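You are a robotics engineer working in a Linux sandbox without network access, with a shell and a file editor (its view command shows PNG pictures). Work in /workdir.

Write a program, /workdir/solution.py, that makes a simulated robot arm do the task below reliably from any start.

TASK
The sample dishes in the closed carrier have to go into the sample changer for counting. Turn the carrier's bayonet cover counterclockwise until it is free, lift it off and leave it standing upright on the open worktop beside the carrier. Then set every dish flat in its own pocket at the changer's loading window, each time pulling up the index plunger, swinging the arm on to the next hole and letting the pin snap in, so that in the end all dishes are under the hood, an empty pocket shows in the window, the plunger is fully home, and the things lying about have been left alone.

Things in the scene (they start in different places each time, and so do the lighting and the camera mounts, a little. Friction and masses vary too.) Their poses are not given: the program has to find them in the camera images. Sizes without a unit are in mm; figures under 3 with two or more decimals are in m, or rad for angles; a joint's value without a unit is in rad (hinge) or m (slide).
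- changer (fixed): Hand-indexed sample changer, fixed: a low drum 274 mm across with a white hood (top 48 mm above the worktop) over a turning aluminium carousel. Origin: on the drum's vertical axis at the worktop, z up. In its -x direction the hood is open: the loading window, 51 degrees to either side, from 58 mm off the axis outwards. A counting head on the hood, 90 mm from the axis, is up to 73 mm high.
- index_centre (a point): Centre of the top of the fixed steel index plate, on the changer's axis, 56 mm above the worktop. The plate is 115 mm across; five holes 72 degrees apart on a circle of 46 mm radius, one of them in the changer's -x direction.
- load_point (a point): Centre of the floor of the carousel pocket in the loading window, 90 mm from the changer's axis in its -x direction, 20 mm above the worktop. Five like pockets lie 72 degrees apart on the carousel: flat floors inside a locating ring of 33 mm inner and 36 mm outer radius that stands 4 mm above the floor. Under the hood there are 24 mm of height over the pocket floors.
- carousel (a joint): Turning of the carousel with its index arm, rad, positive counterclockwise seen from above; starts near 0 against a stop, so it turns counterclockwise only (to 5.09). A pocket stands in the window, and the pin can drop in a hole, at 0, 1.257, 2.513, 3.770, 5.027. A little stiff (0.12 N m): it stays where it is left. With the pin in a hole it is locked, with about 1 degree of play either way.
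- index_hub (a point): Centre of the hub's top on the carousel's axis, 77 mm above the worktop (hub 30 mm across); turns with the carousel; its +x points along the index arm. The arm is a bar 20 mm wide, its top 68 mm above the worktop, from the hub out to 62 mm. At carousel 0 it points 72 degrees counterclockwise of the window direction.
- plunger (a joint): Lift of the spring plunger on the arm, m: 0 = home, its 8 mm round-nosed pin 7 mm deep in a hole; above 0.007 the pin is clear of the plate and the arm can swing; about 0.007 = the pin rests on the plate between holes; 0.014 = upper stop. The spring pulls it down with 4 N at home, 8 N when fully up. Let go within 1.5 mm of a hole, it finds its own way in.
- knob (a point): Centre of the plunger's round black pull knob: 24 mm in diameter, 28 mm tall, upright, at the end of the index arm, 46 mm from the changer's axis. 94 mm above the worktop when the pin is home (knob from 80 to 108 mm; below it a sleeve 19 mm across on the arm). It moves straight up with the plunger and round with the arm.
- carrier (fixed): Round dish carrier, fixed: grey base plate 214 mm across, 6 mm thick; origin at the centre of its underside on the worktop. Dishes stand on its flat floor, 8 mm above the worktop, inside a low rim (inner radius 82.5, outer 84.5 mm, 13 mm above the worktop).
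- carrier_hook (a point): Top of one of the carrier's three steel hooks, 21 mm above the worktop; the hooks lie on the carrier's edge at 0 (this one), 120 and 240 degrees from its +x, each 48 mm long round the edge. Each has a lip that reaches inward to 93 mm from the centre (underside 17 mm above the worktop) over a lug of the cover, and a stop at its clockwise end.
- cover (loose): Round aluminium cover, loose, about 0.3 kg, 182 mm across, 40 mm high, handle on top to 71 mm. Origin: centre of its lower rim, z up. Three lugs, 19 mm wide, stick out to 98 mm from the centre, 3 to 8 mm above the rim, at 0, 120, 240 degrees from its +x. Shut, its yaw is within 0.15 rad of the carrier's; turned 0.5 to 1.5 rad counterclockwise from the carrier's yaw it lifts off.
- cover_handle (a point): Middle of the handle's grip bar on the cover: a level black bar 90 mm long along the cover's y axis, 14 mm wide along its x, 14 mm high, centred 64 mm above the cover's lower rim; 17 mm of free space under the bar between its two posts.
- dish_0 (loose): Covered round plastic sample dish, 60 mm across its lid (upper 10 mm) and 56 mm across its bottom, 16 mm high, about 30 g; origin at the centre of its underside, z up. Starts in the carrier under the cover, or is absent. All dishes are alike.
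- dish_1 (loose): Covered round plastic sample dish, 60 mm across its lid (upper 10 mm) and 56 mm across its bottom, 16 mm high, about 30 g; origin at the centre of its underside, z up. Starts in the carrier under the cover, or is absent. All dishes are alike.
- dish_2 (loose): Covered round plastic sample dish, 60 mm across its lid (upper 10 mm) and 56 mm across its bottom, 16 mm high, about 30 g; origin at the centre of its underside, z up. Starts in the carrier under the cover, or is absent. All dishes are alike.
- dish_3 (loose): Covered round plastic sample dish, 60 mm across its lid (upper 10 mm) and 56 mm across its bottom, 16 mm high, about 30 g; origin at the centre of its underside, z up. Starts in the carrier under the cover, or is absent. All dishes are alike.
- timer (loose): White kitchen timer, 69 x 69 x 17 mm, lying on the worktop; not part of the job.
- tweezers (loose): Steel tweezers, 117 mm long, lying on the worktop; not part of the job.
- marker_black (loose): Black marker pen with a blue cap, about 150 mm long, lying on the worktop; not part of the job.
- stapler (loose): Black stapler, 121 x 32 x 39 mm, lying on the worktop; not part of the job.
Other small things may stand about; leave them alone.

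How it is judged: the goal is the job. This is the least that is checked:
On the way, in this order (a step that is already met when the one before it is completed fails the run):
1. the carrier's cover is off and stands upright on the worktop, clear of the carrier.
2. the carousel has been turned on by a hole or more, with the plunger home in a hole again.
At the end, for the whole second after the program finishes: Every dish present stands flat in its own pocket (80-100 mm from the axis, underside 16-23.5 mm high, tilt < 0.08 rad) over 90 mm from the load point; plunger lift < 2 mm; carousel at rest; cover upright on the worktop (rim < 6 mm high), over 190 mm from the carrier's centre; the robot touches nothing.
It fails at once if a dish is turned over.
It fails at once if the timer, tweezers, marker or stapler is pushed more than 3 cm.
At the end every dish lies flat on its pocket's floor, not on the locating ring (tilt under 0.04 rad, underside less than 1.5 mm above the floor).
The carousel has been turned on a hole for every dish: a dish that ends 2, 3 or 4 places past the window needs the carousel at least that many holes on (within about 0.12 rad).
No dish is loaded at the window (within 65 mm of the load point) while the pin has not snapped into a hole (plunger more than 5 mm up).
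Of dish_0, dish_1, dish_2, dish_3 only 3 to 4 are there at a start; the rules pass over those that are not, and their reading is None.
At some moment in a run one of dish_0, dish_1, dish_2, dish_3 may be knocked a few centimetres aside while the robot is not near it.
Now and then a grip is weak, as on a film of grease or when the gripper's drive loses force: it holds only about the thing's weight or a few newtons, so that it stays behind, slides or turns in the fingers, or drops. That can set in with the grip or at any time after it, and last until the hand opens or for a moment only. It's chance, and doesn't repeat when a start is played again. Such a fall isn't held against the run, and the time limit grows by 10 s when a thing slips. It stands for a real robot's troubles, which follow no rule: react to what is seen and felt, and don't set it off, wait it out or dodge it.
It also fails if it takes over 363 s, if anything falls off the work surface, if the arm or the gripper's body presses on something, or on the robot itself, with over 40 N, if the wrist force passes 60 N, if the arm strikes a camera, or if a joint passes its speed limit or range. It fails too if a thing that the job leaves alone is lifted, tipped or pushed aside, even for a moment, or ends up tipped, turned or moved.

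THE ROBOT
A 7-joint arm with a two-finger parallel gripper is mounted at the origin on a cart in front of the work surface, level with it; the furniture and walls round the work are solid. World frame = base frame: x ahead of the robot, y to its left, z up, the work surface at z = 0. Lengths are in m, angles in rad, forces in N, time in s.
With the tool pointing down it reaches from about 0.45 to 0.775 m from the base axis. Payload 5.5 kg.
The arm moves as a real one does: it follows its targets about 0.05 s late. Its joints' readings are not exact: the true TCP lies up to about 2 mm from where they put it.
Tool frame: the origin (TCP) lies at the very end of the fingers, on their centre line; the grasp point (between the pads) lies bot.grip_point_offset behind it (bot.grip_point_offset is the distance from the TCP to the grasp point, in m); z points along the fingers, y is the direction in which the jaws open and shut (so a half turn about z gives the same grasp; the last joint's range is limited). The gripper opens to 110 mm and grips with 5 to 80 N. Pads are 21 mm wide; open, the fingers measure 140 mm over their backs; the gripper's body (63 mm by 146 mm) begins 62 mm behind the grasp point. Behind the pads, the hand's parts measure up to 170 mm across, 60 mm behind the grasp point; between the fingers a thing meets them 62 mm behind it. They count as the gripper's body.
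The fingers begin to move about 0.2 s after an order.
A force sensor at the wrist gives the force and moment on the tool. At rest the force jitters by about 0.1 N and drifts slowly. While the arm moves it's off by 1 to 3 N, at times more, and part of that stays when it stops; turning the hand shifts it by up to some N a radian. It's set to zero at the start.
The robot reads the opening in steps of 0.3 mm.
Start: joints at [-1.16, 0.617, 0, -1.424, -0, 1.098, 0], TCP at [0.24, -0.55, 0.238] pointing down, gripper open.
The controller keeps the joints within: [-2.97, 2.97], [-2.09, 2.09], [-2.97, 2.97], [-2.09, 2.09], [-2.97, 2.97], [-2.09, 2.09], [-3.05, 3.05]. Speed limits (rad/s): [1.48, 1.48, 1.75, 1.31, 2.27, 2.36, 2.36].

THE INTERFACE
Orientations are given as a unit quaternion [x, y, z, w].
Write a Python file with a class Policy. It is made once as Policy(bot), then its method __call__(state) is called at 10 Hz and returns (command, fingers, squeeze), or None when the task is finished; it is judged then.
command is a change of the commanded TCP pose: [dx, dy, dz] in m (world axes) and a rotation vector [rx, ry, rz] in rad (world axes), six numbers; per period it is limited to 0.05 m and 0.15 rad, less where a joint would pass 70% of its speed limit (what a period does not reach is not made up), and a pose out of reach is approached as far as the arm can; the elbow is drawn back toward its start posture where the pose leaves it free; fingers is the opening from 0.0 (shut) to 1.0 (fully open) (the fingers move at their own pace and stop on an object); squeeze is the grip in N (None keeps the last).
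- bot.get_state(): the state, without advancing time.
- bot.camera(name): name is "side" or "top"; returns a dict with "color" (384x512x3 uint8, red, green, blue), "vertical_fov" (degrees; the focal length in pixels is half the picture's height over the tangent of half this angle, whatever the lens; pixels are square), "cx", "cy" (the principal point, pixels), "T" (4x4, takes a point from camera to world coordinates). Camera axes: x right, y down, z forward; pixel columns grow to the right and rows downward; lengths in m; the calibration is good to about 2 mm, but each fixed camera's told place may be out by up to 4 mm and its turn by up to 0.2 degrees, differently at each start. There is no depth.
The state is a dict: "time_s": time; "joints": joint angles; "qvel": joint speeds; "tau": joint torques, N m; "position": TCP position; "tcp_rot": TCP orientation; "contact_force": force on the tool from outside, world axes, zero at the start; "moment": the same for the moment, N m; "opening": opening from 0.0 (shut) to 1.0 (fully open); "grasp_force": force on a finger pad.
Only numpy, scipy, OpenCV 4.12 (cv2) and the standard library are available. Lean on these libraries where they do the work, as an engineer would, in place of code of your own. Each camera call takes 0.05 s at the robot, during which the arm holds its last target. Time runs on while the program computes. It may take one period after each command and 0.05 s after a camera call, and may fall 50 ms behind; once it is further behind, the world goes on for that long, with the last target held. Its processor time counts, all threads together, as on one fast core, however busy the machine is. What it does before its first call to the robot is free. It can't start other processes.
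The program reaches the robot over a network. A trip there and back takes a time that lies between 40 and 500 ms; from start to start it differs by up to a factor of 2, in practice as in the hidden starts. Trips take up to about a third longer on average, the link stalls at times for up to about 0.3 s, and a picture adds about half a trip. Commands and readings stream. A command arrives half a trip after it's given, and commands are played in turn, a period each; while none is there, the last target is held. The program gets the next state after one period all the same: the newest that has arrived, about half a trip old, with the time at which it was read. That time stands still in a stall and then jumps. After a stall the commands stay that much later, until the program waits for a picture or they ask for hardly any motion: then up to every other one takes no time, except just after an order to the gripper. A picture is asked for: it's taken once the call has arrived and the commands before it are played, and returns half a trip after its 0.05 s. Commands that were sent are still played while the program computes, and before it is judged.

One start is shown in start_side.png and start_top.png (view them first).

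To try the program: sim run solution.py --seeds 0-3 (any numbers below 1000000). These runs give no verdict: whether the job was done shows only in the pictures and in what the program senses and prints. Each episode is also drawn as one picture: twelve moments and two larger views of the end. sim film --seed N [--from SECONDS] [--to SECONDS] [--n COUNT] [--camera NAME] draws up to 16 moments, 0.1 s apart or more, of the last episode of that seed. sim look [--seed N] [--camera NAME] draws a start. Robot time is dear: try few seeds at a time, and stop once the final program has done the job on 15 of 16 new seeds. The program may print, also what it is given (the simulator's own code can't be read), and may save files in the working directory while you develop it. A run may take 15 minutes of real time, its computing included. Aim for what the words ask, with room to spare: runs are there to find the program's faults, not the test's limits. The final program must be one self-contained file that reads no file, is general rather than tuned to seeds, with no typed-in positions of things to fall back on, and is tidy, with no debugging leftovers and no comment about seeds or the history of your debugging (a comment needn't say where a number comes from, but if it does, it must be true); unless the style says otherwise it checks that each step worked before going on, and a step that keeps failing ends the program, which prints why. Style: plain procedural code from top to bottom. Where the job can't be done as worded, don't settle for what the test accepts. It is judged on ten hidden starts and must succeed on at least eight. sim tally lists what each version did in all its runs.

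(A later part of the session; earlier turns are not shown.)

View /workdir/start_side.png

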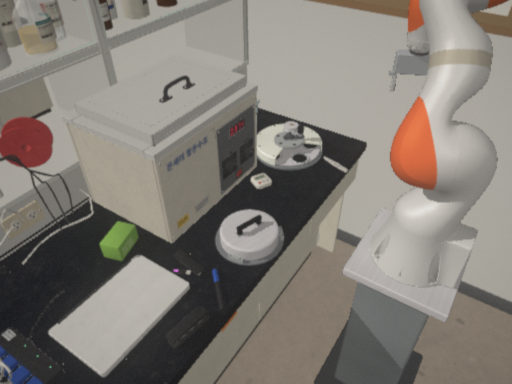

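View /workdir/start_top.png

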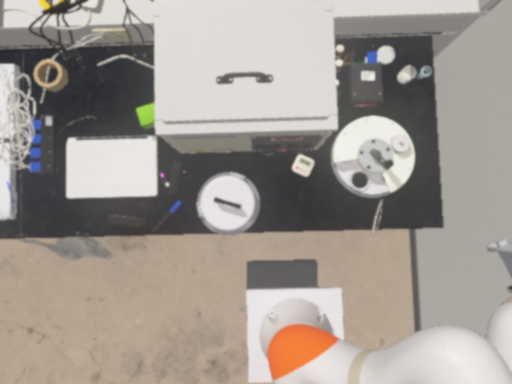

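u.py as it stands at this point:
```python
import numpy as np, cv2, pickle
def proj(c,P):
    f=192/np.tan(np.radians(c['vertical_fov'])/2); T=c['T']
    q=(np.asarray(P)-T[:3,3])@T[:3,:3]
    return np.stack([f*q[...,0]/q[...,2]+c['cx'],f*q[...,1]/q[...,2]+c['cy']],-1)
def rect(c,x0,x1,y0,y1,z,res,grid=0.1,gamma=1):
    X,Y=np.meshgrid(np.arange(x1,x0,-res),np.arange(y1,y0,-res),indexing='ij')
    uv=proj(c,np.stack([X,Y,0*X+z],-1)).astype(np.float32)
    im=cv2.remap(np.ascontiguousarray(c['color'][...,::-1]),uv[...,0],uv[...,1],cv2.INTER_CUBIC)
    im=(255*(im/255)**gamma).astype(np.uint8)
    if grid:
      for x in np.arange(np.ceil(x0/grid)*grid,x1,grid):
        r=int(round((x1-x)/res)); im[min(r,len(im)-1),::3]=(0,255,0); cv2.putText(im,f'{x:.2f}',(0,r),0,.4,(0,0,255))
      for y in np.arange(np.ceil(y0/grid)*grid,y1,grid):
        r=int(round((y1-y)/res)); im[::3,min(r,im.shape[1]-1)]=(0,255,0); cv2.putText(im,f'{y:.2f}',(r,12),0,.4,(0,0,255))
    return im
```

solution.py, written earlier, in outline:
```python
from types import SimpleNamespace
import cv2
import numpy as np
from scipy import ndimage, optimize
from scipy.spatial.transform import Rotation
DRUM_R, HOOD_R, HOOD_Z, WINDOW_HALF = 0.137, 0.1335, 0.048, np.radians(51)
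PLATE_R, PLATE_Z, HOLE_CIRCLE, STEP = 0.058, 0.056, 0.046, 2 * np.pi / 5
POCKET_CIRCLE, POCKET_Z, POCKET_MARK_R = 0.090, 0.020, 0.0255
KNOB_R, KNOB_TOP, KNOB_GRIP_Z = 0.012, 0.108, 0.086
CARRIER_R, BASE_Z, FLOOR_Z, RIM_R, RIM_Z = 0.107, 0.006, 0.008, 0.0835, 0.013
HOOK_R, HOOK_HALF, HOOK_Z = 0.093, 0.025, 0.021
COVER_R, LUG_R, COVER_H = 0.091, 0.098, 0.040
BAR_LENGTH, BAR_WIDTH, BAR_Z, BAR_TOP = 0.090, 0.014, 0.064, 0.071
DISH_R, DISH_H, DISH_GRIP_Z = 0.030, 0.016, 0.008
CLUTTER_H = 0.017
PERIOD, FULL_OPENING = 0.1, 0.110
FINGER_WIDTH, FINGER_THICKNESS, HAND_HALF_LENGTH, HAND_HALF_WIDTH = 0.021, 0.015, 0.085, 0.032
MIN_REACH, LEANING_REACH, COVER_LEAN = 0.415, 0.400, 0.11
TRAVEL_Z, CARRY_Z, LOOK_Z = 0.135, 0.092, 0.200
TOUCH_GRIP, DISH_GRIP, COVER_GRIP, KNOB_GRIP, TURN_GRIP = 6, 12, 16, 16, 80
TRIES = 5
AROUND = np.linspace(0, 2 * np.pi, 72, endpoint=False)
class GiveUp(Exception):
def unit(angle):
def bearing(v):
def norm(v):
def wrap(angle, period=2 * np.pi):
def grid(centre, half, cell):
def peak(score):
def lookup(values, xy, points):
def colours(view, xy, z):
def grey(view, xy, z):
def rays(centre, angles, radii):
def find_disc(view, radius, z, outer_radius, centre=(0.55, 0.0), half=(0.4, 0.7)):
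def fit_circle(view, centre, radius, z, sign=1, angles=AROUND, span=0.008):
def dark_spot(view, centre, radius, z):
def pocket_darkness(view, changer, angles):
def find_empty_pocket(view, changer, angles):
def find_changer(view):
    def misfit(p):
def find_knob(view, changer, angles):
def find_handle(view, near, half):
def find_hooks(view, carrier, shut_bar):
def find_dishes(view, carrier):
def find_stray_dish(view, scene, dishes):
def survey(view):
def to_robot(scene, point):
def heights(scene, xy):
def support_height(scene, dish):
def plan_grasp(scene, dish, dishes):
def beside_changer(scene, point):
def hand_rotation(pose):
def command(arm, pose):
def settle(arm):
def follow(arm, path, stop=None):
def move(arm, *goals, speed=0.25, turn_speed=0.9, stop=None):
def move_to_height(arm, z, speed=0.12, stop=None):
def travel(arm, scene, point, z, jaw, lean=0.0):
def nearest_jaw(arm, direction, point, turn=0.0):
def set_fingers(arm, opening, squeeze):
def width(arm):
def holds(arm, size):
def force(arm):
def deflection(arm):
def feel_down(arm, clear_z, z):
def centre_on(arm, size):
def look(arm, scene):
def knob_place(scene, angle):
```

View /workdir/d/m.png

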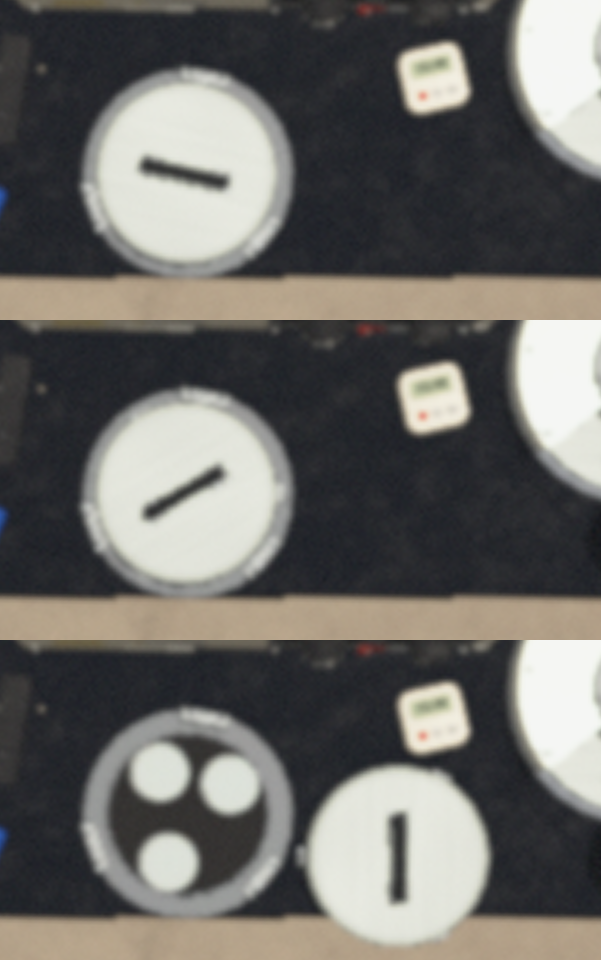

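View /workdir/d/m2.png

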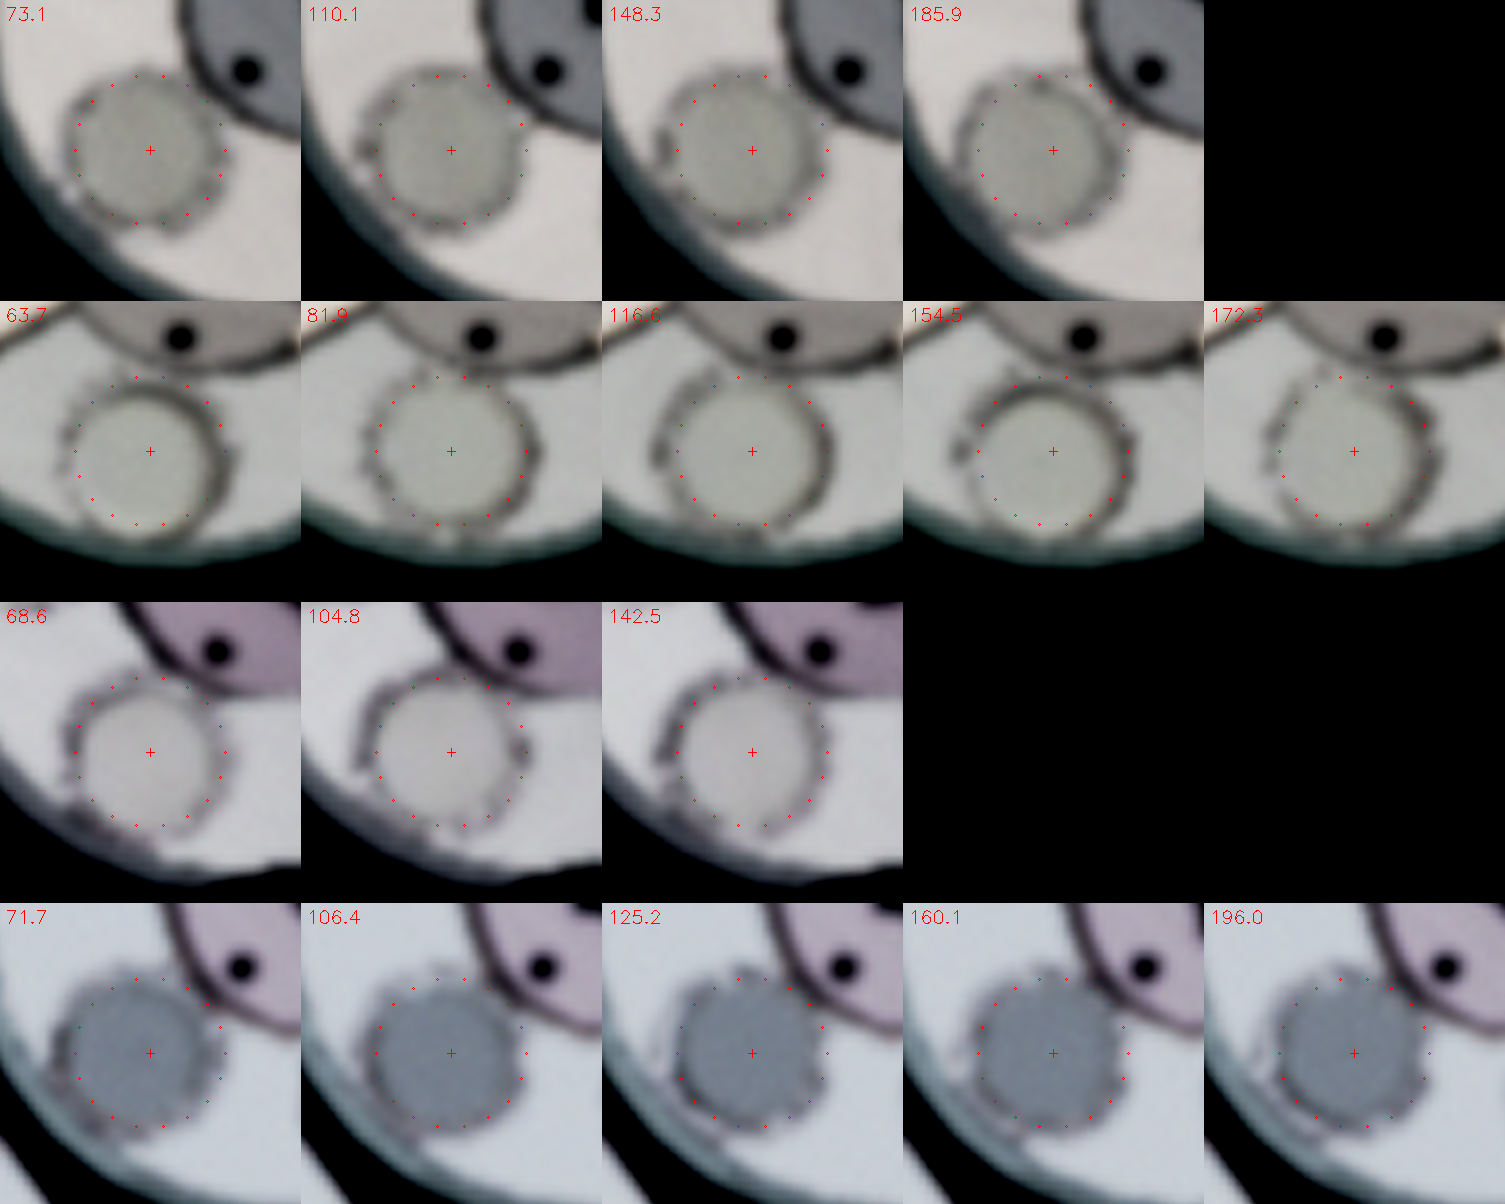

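```bash
cd /workdir; cat > t4.py <<'E'
from u import *
from solution import *
import glob
np.set_printoptions(precision=1,suppress=True,linewidth=200)
def fk(view,changer,angles):
    radial=unit(angles)[:,None]; across=unit(angles+np.pi/2)[:,None]
    r=np.linspace(.02,.058,12)[None,:,None]
    bar=sum(grey(view,changer+r*radial+o*across,.064).mean(1)*w for o,w in ((-.014,1),(-.007,-1),(.007,-1),(.014,1)))
    ring=unit(AROUND[::3])
    knob=sum(np.log(grey(view,changer+.046*radial+rr*ring,.097)).mean(1)*w for rr,w in ((.009,-1),(.017,1)))
    return [angles[x.argmax()] for x in (bar,knob,bar/200+knob)]
def fd(view,near,z,half=.012):
    cell=.001
    xy=grid(near,half+.036,cell)
    edge=np.minimum(norm(np.stack([ndimage.gaussian_gradient_magnitude(c,1) for c in np.moveaxis(colours(view,xy,z),-1,0)],-1)),5)
    r=norm(grid((0,0),.034,cell)); rim=abs(r-.029)<.002; ins=r<.025
    sc=cv2.filter2D(edge,-1,rim/rim.sum()-4*ins/ins.sum())
    return xy[peak(np.where(norm(xy-near)<half,sc,-99))]
for r in (2701,385,5216,2998):
    L=pickle.load(open(f'd/run_{r}.pkl','rb')); s=L['scene'];k=1;was=False;E=[]
    for t,n,who,v in L['pics']:
        if n!='top':continue
        full=pocket_darkness(v,s.changer,np.array([s.window]))[0]>.55
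        if was and not full:
            k+=1
        if not full and (was or t<1): a=s.window+k*STEP; E.append(np.degrees(np.array(fk(v,s.changer,a+np.arange(-1.3,1.3,.01)))-a))
        was=full
        if full:
            p=s.changer+.09*unit(s.window); d=fd(v,p,.036)-p
            print('   ',round(t),np.array([d@unit(s.window),d@unit(s.window+np.pi/2)])*1e3)
    print(np.array(E).T)
L=pickle.load(open(f'd/run_5199.pkl','rb')); s=L['scene'];v=L['pics'][-1][3]
print(find_disc(v,COVER_R,COVER_H,CARRIER_R,(s.carrier+s.cover_spot)/2,(.2,.32))*1e3,s.cover_spot*1e3)
E
python3 t4.py; for r in 2701 385 5216 2998; do grep -E "(pick|place)_dish/set_fingers/settle" d/run_$r.txt | awk '{k=$NF; if(k!=p)print $1,$3,$4,"j",$11,"Fz",$15,"o",$19,k; p=k}'; echo; done
```

```text
    73 [-2.  -2.2]
    110 [-2.1 -0.8]
    148 [ 0.2 -4.2]
    186 [ 6.7 -7.5]
[[ 0.6  1.1 -2.9 -1.7  1.7]
 [-4.6 -1.1  2.9  2.9 -2.3]
 [-2.3  0.   0.6  0.6  0. ]]
    64 [ 9.2 -6.6]
    82 [-3.  -0.5]
    117 [-0.7 -2.1]
    155 [ 8.9 -4.6]
    172 [ 0.1 -7.1]
[[ 3.4 -3.4 -2.9  0.6]
 [-2.9 -1.7  2.9  3.4]
 [-0.6 -2.9  1.7  1.7]]
    69 [3.8 5.5]
    105 [1.3 1.8]
    143 [1.7 3.2]
[[ 0.6 -0.6 -0.6 -2.3]
 [-4.   0.   5.2  1.7]
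 [-1.7  0.   3.4  0. ]]
    72 [ 2.1 -2.1]
    106 [0.7 2.1]
    125 [-2.1 -2.1]
    160 [-0.7 -3.5]
    196 [-2.1 -0.7]
[[ 0.   0.6 -1.7 -1.1  2.3]
 [-5.7 -1.1  2.9  2.9 -2.3]
 [-2.9 -0.6  1.7  1.7  0. ]]
[ 553.3 -212.5] [402.5   0.8]
60.15 512.10 225.55 j 1.52 Fz 0.26 o 73.9 load_dishes/pick_dish/set_fingers/settle
69.17 521.88 -236.85 j 0.74 Fz -0.21 o 58.5 load_dishes/place_dish/set_fingers/settle
96.57 449.14 196.00 j 3.14 Fz 0.26 o 73.9 load_dishes/pick_dish/set_fingers/settle
106.18 521.93 -236.88 j 0.74 Fz 0.24 o 59.1 load_dishes/place_dish/set_fingers/settle
135.32 453.25 297.49 j 2.09 Fz 0.18 o 73.9 load_dishes/pick_dish/set_fingers/settle
144.39 522.19 -235.19 j 0.74 Fz -0.08 o 59.1 load_dishes/place_dish/set_fingers/settle
173.16 411.62 255.30 j 0.37 Fz 0.12 o 73.9 load_dishes/pick_dish/set_fingers/settle
182.01 522.26 -234.63 j 0.74 Fz 0.23 o 59.1 load_dishes/place_dish/set_fingers/settle

52.10 401.95 186.45 j 1.99 Fz 0.16 o 62.4 load_dishes/pick_dish/set_fingers/settle
60.27 479.60 -237.73 j 1.41 Fz 0.17 o 68.6 load_dishes/place_dish/set_fingers/settle
71.87 473.66 -237.58 j 1.05 Fz 0.18 o 62.4 load_dishes/pick_dish/set_fingers/settle
78.45 479.61 -237.74 j 1.41 Fz 0.24 o 69.5 load_dishes/place_dish/set_fingers/settle
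104.89 501.26 198.92 j 1.26 Fz 0.15 o 62.4 load_dishes/pick_dish/set_fingers/settle
113.16 479.68 -235.15 j 1.41 Fz 0.10 o 67.7 load_dishes/place_dish/set_fingers/settle
142.59 443.21 243.58 j 0.00 Fz 0.00 o 62.4 load_dishes/pick_dish/set_fingers/settle
151.09 479.62 -235.16 j 1.41 Fz 0.02 o 68.9 load_dishes/place_dish/set_fingers/settle
162.44 475.20 -238.96 j 1.10 Fz 0.03 o 62.4 load_dishes/pick_dish/set_fingers/settle
168.90 479.60 -235.14 j 1.41 Fz 0.07 o 69.5 load_dishes/place_dish/set_fingers/settle

56.12 419.18 185.56 j 1.99 Fz 0.08 o 73.9 load_dishes/pick_dish/set_fingers/settle
64.54 479.50 -225.54 j 1.07 Fz -0.51 o 58.5 load_dishes/place_dish/set_fingers/settle
92.22 478.74 188.47 j 2.30 Fz -0.07 o 73.9 load_dishes/pick_dish/set_fingers/settle
100.75 481.55 -222.84 j 1.07 Fz 23.34 o 58.5 load_dishes/place_dish/set_fingers/settle
129.71 510.71 236.73 j 1.41 Fz -0.11 o 73.9 load_dishes/pick_dish/set_fingers/settle
138.52 480.46 -223.64 j 1.07 Fz -0.36 o 58.8 load_dishes/place_dish/set_fingers/settle

59.47 449.78 258.48 j 0.10 Fz 0.08 o 65.0 load_dishes/pick_dish/set_fingers/settle
68.08 534.43 -219.34 j 0.80 Fz 0.01 o 67.7 load_dishes/place_dish/set_fingers/settle
94.31 407.79 200.92 j 1.57 Fz 0.09 o 65.0 load_dishes/pick_dish/set_fingers/settle
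102.72 532.72 -221.17 j 0.80 Fz -0.06 o 67.7 load_dishes/place_dish/set_fingers/settle
114.83 528.88 -219.82 j 0.47 Fz 0.16 o 65.0 load_dishes/pick_dish/set_fingers/settle
121.47 532.74 -221.16 j 0.80 Fz -0.06 o 67.7 load_dishes/place_dish/set_fingers/settle
148.21 464.47 157.65 j 1.99 Fz 0.12 o 65.0 load_dishes/pick_dish/set_fingers/settle
156.43 532.95 -221.23 j 0.80 Fz 0.17 o 67.7 load_dishes/place_dish/set_fingers/settle
183.54 507.47 213.52 j 1.36 Fz 0.29 o 65.0 load_dishes/pick_dish/set_fingers/settle
192.25 533.24 -221.02 j 0.80 Fz -0.05 o 67.7 load_dishes/place_dish/set_fingers/settle
```

```bash
cd /workdir; awk '$1>97.5 && $1<101.6' d/run_5216.txt | cut -c1-170| sed 's/  */ /g'; for r in 385 5216 2998; do awk '{k=$NF; if(p ~ /centre_on/ && k !~ /centre_on/ || p ~ /swing_arm\/settle/ && k ~ /set_fingers/)print l; p=k; l=$0}' d/run_$r.txt | cut -c1-190| sed 's/  */ /g'; python3 -c "
from u import *
s=pickle.load(open('d/run_$r.pkl','rb'))['scene'];print(s.changer,s.window)"; done
```

```text
 97.58 p 481.10 -222.65 88.21 cmd 481.08 -222.63 73.33 j 1.07 F 0.13 0.40 0.52 Mz 0.00 o 57.9 g 12.0 q4 -1.74 q7 -0.07 load_dishes/place_dish/move_to_heigh
 97.68 p 481.10 -222.66 84.77 cmd 481.08 -222.63 68.67 j 1.07 F 0.31 0.20 -0.13 Mz -0.01 o 57.9 g 12.0 q4 -1.74 q7 -0.07 load_dishes/place_dish/move_to_heig
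 97.78 p 481.10 -222.65 80.63 cmd 481.08 -222.63 64.00 j 1.07 F 0.02 0.19 0.43 Mz -0.00 o 57.9 g 12.0 q4 -1.74 q7 -0.06 load_dishes/place_dish/move_to_heig
 97.88 p 481.08 -222.64 75.93 cmd 481.08 -222.63 59.33 j 1.07 F 0.53 0.18 -0.13 Mz -0.01 o 57.9 g 12.0 q4 -1.74 q7 -0.06 load_dishes/place_dish/move_to_heig
 97.97 p 481.09 -222.64 71.65 cmd 481.08 -222.63 54.67 j 1.07 F 0.37 0.45 -0.05 Mz -0.00 o 57.9 g 12.0 q4 -1.74 q7 -0.06 load_dishes/place_dish/move_to_heig
 98.08 p 481.08 -222.63 66.59 cmd 481.08 -222.63 50.00 j 1.07 F 0.13 0.57 -0.91 Mz -0.00 o 57.9 g 12.0 q4 -1.74 q7 -0.05 load_dishes/place_dish/move_to_heig
 98.17 p 481.07 -222.63 62.31 cmd 481.08 -222.63 45.33 j 1.07 F 0.41 -0.28 -0.72 Mz 0.00 o 57.9 g 12.0 q4 -1.74 q7 -0.05 load_dishes/place_dish/move_to_heigh
 98.28 p 481.07 -222.63 57.25 cmd 481.08 -222.63 41.60 j 1.07 F 0.69 -0.01 -0.36 Mz -0.01 o 57.9 g 12.0 q4 -1.74 q7 -0.05 load_dishes/place_dish/move_to_heig
 98.38 p 481.09 -222.65 52.99 cmd 481.08 -222.63 38.80 j 1.07 F -0.07 -0.21 -0.47 Mz -0.00 o 57.9 g 12.0 q4 -1.73 q7 -0.04 load_dishes/place_dish/move_to_heig
 98.48 p 481.07 -222.63 47.92 cmd 481.08 -222.63 36.93 j 1.07 F -0.11 -0.02 0.14 Mz 0.00 o 57.9 g 12.0 q4 -1.73 q7 -0.04 load_dishes/place_dish/move_to_heigh
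 98.58 p 481.06 -222.63 43.96 cmd 481.08 -222.63 36.00 j 1.07 F 0.23 -0.18 -0.34 Mz -0.00 o 57.9 g 12.0 q4 -1.73 q7 -0.04 load_dishes/place_dish/move_to_heig
 98.68 p 481.05 -222.63 40.31 cmd 481.08 -222.63 35.77 j 1.07 F -0.37 0.18 -0.54 Mz -0.01 o 57.9 g 12.0 q4 -1.73 q7 -0.03 load_dishes/place_dish/move_to_heig
 98.78 p 481.04 -222.62 38.09 cmd 481.08 -222.63 35.31 j 1.07 F -0.20 -0.06 -0.31 Mz 0.00 o 57.9 g 12.0 q4 -1.73 q7 -0.03 load_dishes/place_dish/move_to_heigh
 98.88 p 481.05 -222.62 36.48 cmd 481.08 -222.63 34.63 j 1.07 F -0.07 -0.17 -0.64 Mz -0.00 o 57.9 g 12.0 q4 -1.73 q7 -0.03 load_dishes/place_dish/move_to_heig
 98.98 p 481.05 -222.62 35.86 cmd 481.08 -222.63 33.71 j 1.07 F 0.05 0.04 -0.18 Mz 0.00 o 57.9 g 12.0 q4 -1.73 q7 -0.03 load_dishes/place_dish/move_to_heigh
 99.08 p 481.08 -222.63 35.60 cmd 481.08 -222.63 32.57 j 1.07 F 0.11 0.00 -0.09 Mz -0.00 o 57.9 g 12.0 q4 -1.73 q7 -0.02 load_dishes/place_dish/move_to_heig
 99.18 p 481.08 -222.64 35.01 cmd 481.08 -222.63 31.43 j 1.07 F 0.04 0.15 -0.31 Mz -0.00 o 57.9 g 12.0 q4 -1.73 q7 -0.02 load_dishes/place_dish/move_to_heig
 99.28 p 481.09 -222.65 34.31 cmd 481.08 -222.63 30.29 j 1.07 F 0.22 0.16 -0.04 Mz -0.01 o 57.9 g 12.0 q4 -1.73 q7 -0.02 load_dishes/place_dish/move_to_heig
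 99.38 p 481.13 -222.65 33.30 cmd 481.08 -222.63 29.37 j 1.07 F -1.99 1.87 12.71 Mz -0.01 o 57.9 g 12.1 q4 -1.73 q7 -0.01 load_dishes/place_dish/move_to_heig
 99.48 p 481.27 -222.70 32.43 cmd 481.08 -222.63 28.69 j 1.07 F -4.42 2.45 21.99 Mz -0.03 o 57.9 g 12.2 q4 -1.73 q7 -0.01 load_dishes/place_dish/move_to_heig
 99.58 p 481.37 -222.77 31.37 cmd 481.08 -222.63 28.23 j 1.07 F -1.95 1.13 18.58 Mz -0.01 o 58.2 g 12.1 q4 -1.73 q7 -0.01 load_dishes/place_dish/move_to_heig
 99.68 p 481.44 -222.81 30.35 cmd 481.08 -222.63 28.00 j 1.07 F -1.81 0.75 17.89 Mz -0.02 o 58.2 g 12.1 q4 -1.73 q7 -0.01 load_dishes/place_dish/move_to_heig
 99.78 p 481.48 -222.84 29.56 cmd 481.08 -222.63 28.00 j 1.07 F -1.08 0.49 20.27 Mz -0.01 o 58.2 g 12.2 q4 -1.73 q7 -0.00 load_dishes/place_dish/settle
100.25 p 481.52 -222.92 28.55 cmd 481.08 -222.63 28.00 j 1.07 F -2.30 0.36 23.27 Mz -0.02 o 58.2 g 12.2 q4 -1.73 q7 0.00 load_dishes/place_dish/settle
100.35 p 481.51 -222.92 28.55 cmd 481.08 -222.63 28.00 j 1.07 F -2.27 0.11 23.01 Mz -0.01 o 58.2 g 12.2 q4 -1.73 q7 0.00 load_dishes/place_dish/set_fingers
100.44 p 481.54 -222.85 28.55 cmd 481.08 -222.63 28.00 j 1.07 F -1.80 1.12 23.08 Mz -0.01 o 58.5 g 12.2 q4 -1.73 q7 0.00 load_dishes/place_dish/set_fingers
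100.55 p 481.55 -222.84 28.55 cmd 481.08 -222.63 28.00 j 1.07 F -1.86 1.16 23.11 Mz -0.01 o 58.5 g 12.2 q4 -1.73 q7 0.01 load_dishes/place_dish/set_fingers
100.65 p 481.54 -222.84 28.55 cmd 481.08 -222.63 28.00 j 1.07 F -1.79 1.27 23.23 Mz -0.01 o 58.5 g 12.2 q4 -1.73 q7 0.01 load_dishes/place_dish/set_fingers
100.75 p 481.55 -222.84 28.56 cmd 481.08 -222.63 28.00 j 1.07 F -1.81 1.18 23.34 Mz -0.01 o 58.5 g 12.2 q4 -1.73 q7 0.01 load_dishes/place_dish/set_fingers/s
101.22 p 481.07 -222.64 27.99 cmd 481.08 -222.63 28.00 j 1.07 F -0.11 0.04 -0.23 Mz -0.01 o 73.9 g 0.0 q4 -1.73 q7 0.02 load_dishes/place_dish/set_fingers/se
101.31 p 481.08 -222.63 27.99 cmd 481.08 -222.63 30.38 j 1.07 F -0.06 0.19 0.04 Mz 0.00 o 73.9 g 0.0 q4 -1.73 q7 0.02 load_dishes/look/move_to_height/move
101.41 p 481.11 -222.60 28.00 cmd 481.08 -222.63 35.13 j 1.07 F -0.10 0.10 0.01 Mz 0.00 o 73.9 g 0.0 q4 -1.73 q7 0.02 load_dishes/look/move_to_height/move
101.52 p 481.09 -222.63 28.00 cmd 481.08 -222.63 42.27 j 1.07 F -0.07 0.09 0.17 Mz 0.01 o 73.9 g 0.0 q4 -1.73 q7 0.02 load_dishes/look/move_to_height/move
 4.66 p 551.41 -292.49 85.99 cmd 551.40 -292.51 86.00 j 1.09 F 0.33 0.34 0.09 Mz 0.00 o 23.7 g 6.0 q4 -1.41 q7 0.03 locate_changer_by_touch/feel_knob/centre_on/settle
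 9.89 p 549.95 -292.02 85.91 cmd 550.11 -291.84 86.00 j 2.66 F -0.98 -1.95 -2.48 Mz -0.06 o 23.7 g 6.0 q4 -1.42 q7 -1.47 locate_changer_by_touch/feel_knob/centre_on/settle
 19.31 p 454.87 196.36 57.46 cmd 454.95 196.39 57.50 j -0.66 F -0.49 -0.08 -1.44 Mz 0.01 o 13.9 g 6.0 q4 -1.92 q7 2.27 take_cover_off/centre_on/settle
 85.65 p 550.01 -292.06 86.02 cmd 550.02 -292.03 86.00 j 1.12 F -0.12 -0.23 0.30 Mz 0.01 o 23.7 g 6.0 q4 -1.42 q7 -0.05 load_dishes/index_carousel/swing_arm/feel_knob/centre_on/
 91.17 p 602.43 -283.21 96.69 cmd 602.53 -283.40 97.00 j 2.35 F 1.00 1.72 -7.49 Mz -0.17 o 23.7 g 16.0 q4 -1.25 q7 -1.13 load_dishes/index_carousel/swing_arm/settle
120.22 p 602.19 -283.41 86.01 cmd 602.16 -283.45 86.00 j 2.34 F -0.02 0.62 0.01 Mz 0.00 o 23.7 g 6.0 q4 -1.25 q7 -1.16 load_dishes/index_carousel/swing_arm/feel_knob/centre_on/
125.83 p 611.18 -229.76 96.76 cmd 611.14 -229.88 97.00 j 3.61 F 2.17 0.44 -7.82 Mz -0.05 o 23.7 g 16.0 q4 -1.30 q7 -2.30 load_dishes/index_carousel/swing_arm/settle
176.60 p 611.07 -230.28 86.01 cmd 611.11 -230.20 86.00 j 0.46 F -0.56 -0.66 0.77 Mz 0.00 o 23.7 g 6.0 q4 -1.30 q7 0.71 load_dishes/index_carousel/swing_arm/feel_knob/centre_on/s
182.21 p 562.89 -204.82 96.76 cmd 562.94 -205.13 97.00 j 1.72 F 1.93 3.51 -7.80 Mz -0.01 o 23.7 g 16.0 q4 -1.50 q7 -0.39 load_dishes/index_carousel/swing_arm/settle
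[ 0.57262503 -0.25143422] 2.9787379620357504
 4.88 p 530.12 -302.22 86.00 cmd 530.07 -302.31 86.00 j 0.75 F 0.34 0.86 -0.14 Mz 0.02 o 23.7 g 6.0 q4 -1.46 q7 0.33 locate_changer_by_touch/feel_knob/centre_on/settle
 10.62 p 527.80 -300.27 85.90 cmd 528.04 -300.13 86.00 j 2.32 F -2.16 -1.98 -2.17 Mz -0.05 o 23.7 g 6.0 q4 -1.47 q7 -1.15 locate_changer_by_touch/feel_knob/centre_on/settle
 19.54 p 465.69 204.44 57.48 cmd 465.80 204.48 57.50 j -0.38 F -0.85 -0.97 0.60 Mz 0.02 o 13.9 g 6.0 q4 -1.87 q7 2.08 take_cover_off/centre_on/settle
 71.92 p 528.02 -300.15 85.99 cmd 528.05 -300.12 86.00 j 0.78 F -0.21 -0.28 0.12 Mz 0.00 o 23.7 g 6.0 q4 -1.47 q7 0.25 load_dishes/index_carousel/swing_arm/feel_knob/centre_on/s
 77.68 p 580.24 -309.61 96.75 cmd 580.32 -309.53 97.00 j 2.01 F 1.36 -2.16 -7.70 Mz -0.12 o 23.7 g 16.0 q4 -1.28 q7 -0.83 load_dishes/index_carousel/swing_arm/settle
108.59 p 579.93 -309.84 86.02 cmd 579.87 -309.78 86.00 j 2.00 F 0.68 -0.85 -0.71 Mz 0.01 o 23.7 g 6.0 q4 -1.28 q7 -0.87 load_dishes/index_carousel/swing_arm/feel_knob/centre_on/
114.47 p 606.68 -262.28 96.83 cmd 606.50 -262.24 97.00 j 3.26 F 4.15 -1.96 -7.73 Mz 0.02 o 23.7 g 16.0 q4 -1.27 q7 -2.00 load_dishes/index_carousel/swing_arm/settle
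146.39 p 606.59 -262.12 86.00 cmd 606.69 -262.07 86.00 j 0.13 F -1.47 -0.44 0.82 Mz 0.01 o 23.7 g 6.0 q4 -1.27 q7 0.99 load_dishes/index_carousel/swing_arm/feel_knob/centre_on/s
152.28 p 569.65 -222.51 96.72 cmd 569.78 -222.70 97.00 j 1.38 F 0.93 1.73 -7.74 Mz -0.09 o 23.7 g 16.0 q4 -1.46 q7 -0.08 load_dishes/index_carousel/swing_arm/settle
[ 0.56094228 -0.27345711] 2.636486520288605
 5.63 p 555.47 -303.32 86.00 cmd 555.46 -303.35 86.00 j 0.48 F 0.39 0.30 0.01 Mz 0.01 o 23.7 g 6.0 q4 -1.38 q7 0.60 locate_changer_by_touch/feel_knob/centre_on/settle
 10.91 p 556.21 -305.42 85.95 cmd 556.45 -305.25 86.00 j 2.05 F -1.77 -2.06 0.13 Mz 0.05 o 23.7 g 6.0 q4 -1.37 q7 -0.88 locate_changer_by_touch/feel_knob/centre_on/settle
 20.16 p 456.03 206.78 57.54 cmd 455.88 206.83 57.50 j -0.56 F 1.30 -0.19 -0.03 Mz -0.16 o 13.9 g 6.0 q4 -1.91 q7 2.27 take_cover_off/centre_on/settle
 74.80 p 556.46 -305.27 86.00 cmd 556.47 -305.24 86.00 j 0.45 F -0.22 -0.62 0.09 Mz 0.01 o 23.7 g 6.0 q4 -1.37 q7 0.60 load_dishes/index_carousel/swing_arm/feel_knob/centre_on/s
 80.47 p 605.37 -330.53 96.68 cmd 605.51 -330.54 97.00 j 1.74 F 1.54 -1.47 -7.64 Mz -0.13 o 23.7 g 16.0 q4 -1.14 q7 -0.58 load_dishes/index_carousel/swing_arm/settle
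128.88 p 605.45 -330.61 86.00 cmd 605.42 -330.57 86.00 j 1.74 F 1.21 -0.85 -0.33 Mz 0.00 o 23.7 g 6.0 q4 -1.14 q7 -0.62 load_dishes/index_carousel/swing_arm/feel_knob/centre_on/
134.42 p 643.50 -292.06 96.79 cmd 643.37 -291.94 97.00 j 2.99 F 5.17 -2.51 -7.50 Mz 0.01 o 23.7 g 16.0 q4 -1.06 q7 -1.77 load_dishes/index_carousel/swing_arm/settle
163.78 p 643.45 -292.15 86.01 cmd 643.51 -292.07 86.00 j -0.15 F -0.28 -0.23 0.26 Mz 0.01 o 23.7 g 6.0 q4 -1.06 q7 1.25 load_dishes/index_carousel/swing_arm/feel_knob/centre_on/
169.32 p 618.36 -243.81 96.68 cmd 618.50 -244.03 97.00 j 1.11 F 1.81 1.61 -7.57 Mz -0.10 o 23.7 g 16.0 q4 -1.25 q7 0.17 load_dishes/index_carousel/swing_arm/settle
199.38 p 618.70 -244.14 85.98 cmd 618.76 -244.05 86.00 j 1.10 F -0.04 -1.13 -0.10 Mz 0.01 o 23.7 g 6.0 q4 -1.25 q7 0.11 load_dishes/index_carousel/swing_arm/feel_knob/centre_on/s
205.02 p 565.18 -252.70 96.74 cmd 565.22 -252.93 97.00 j 2.37 F 2.87 2.32 -7.94 Mz 0.01 o 23.7 g 16.0 q4 -1.43 q7 -1.11 load_dishes/index_carousel/swing_arm/settle
[ 0.59115261 -0.28471627] 2.3661108586821356
```

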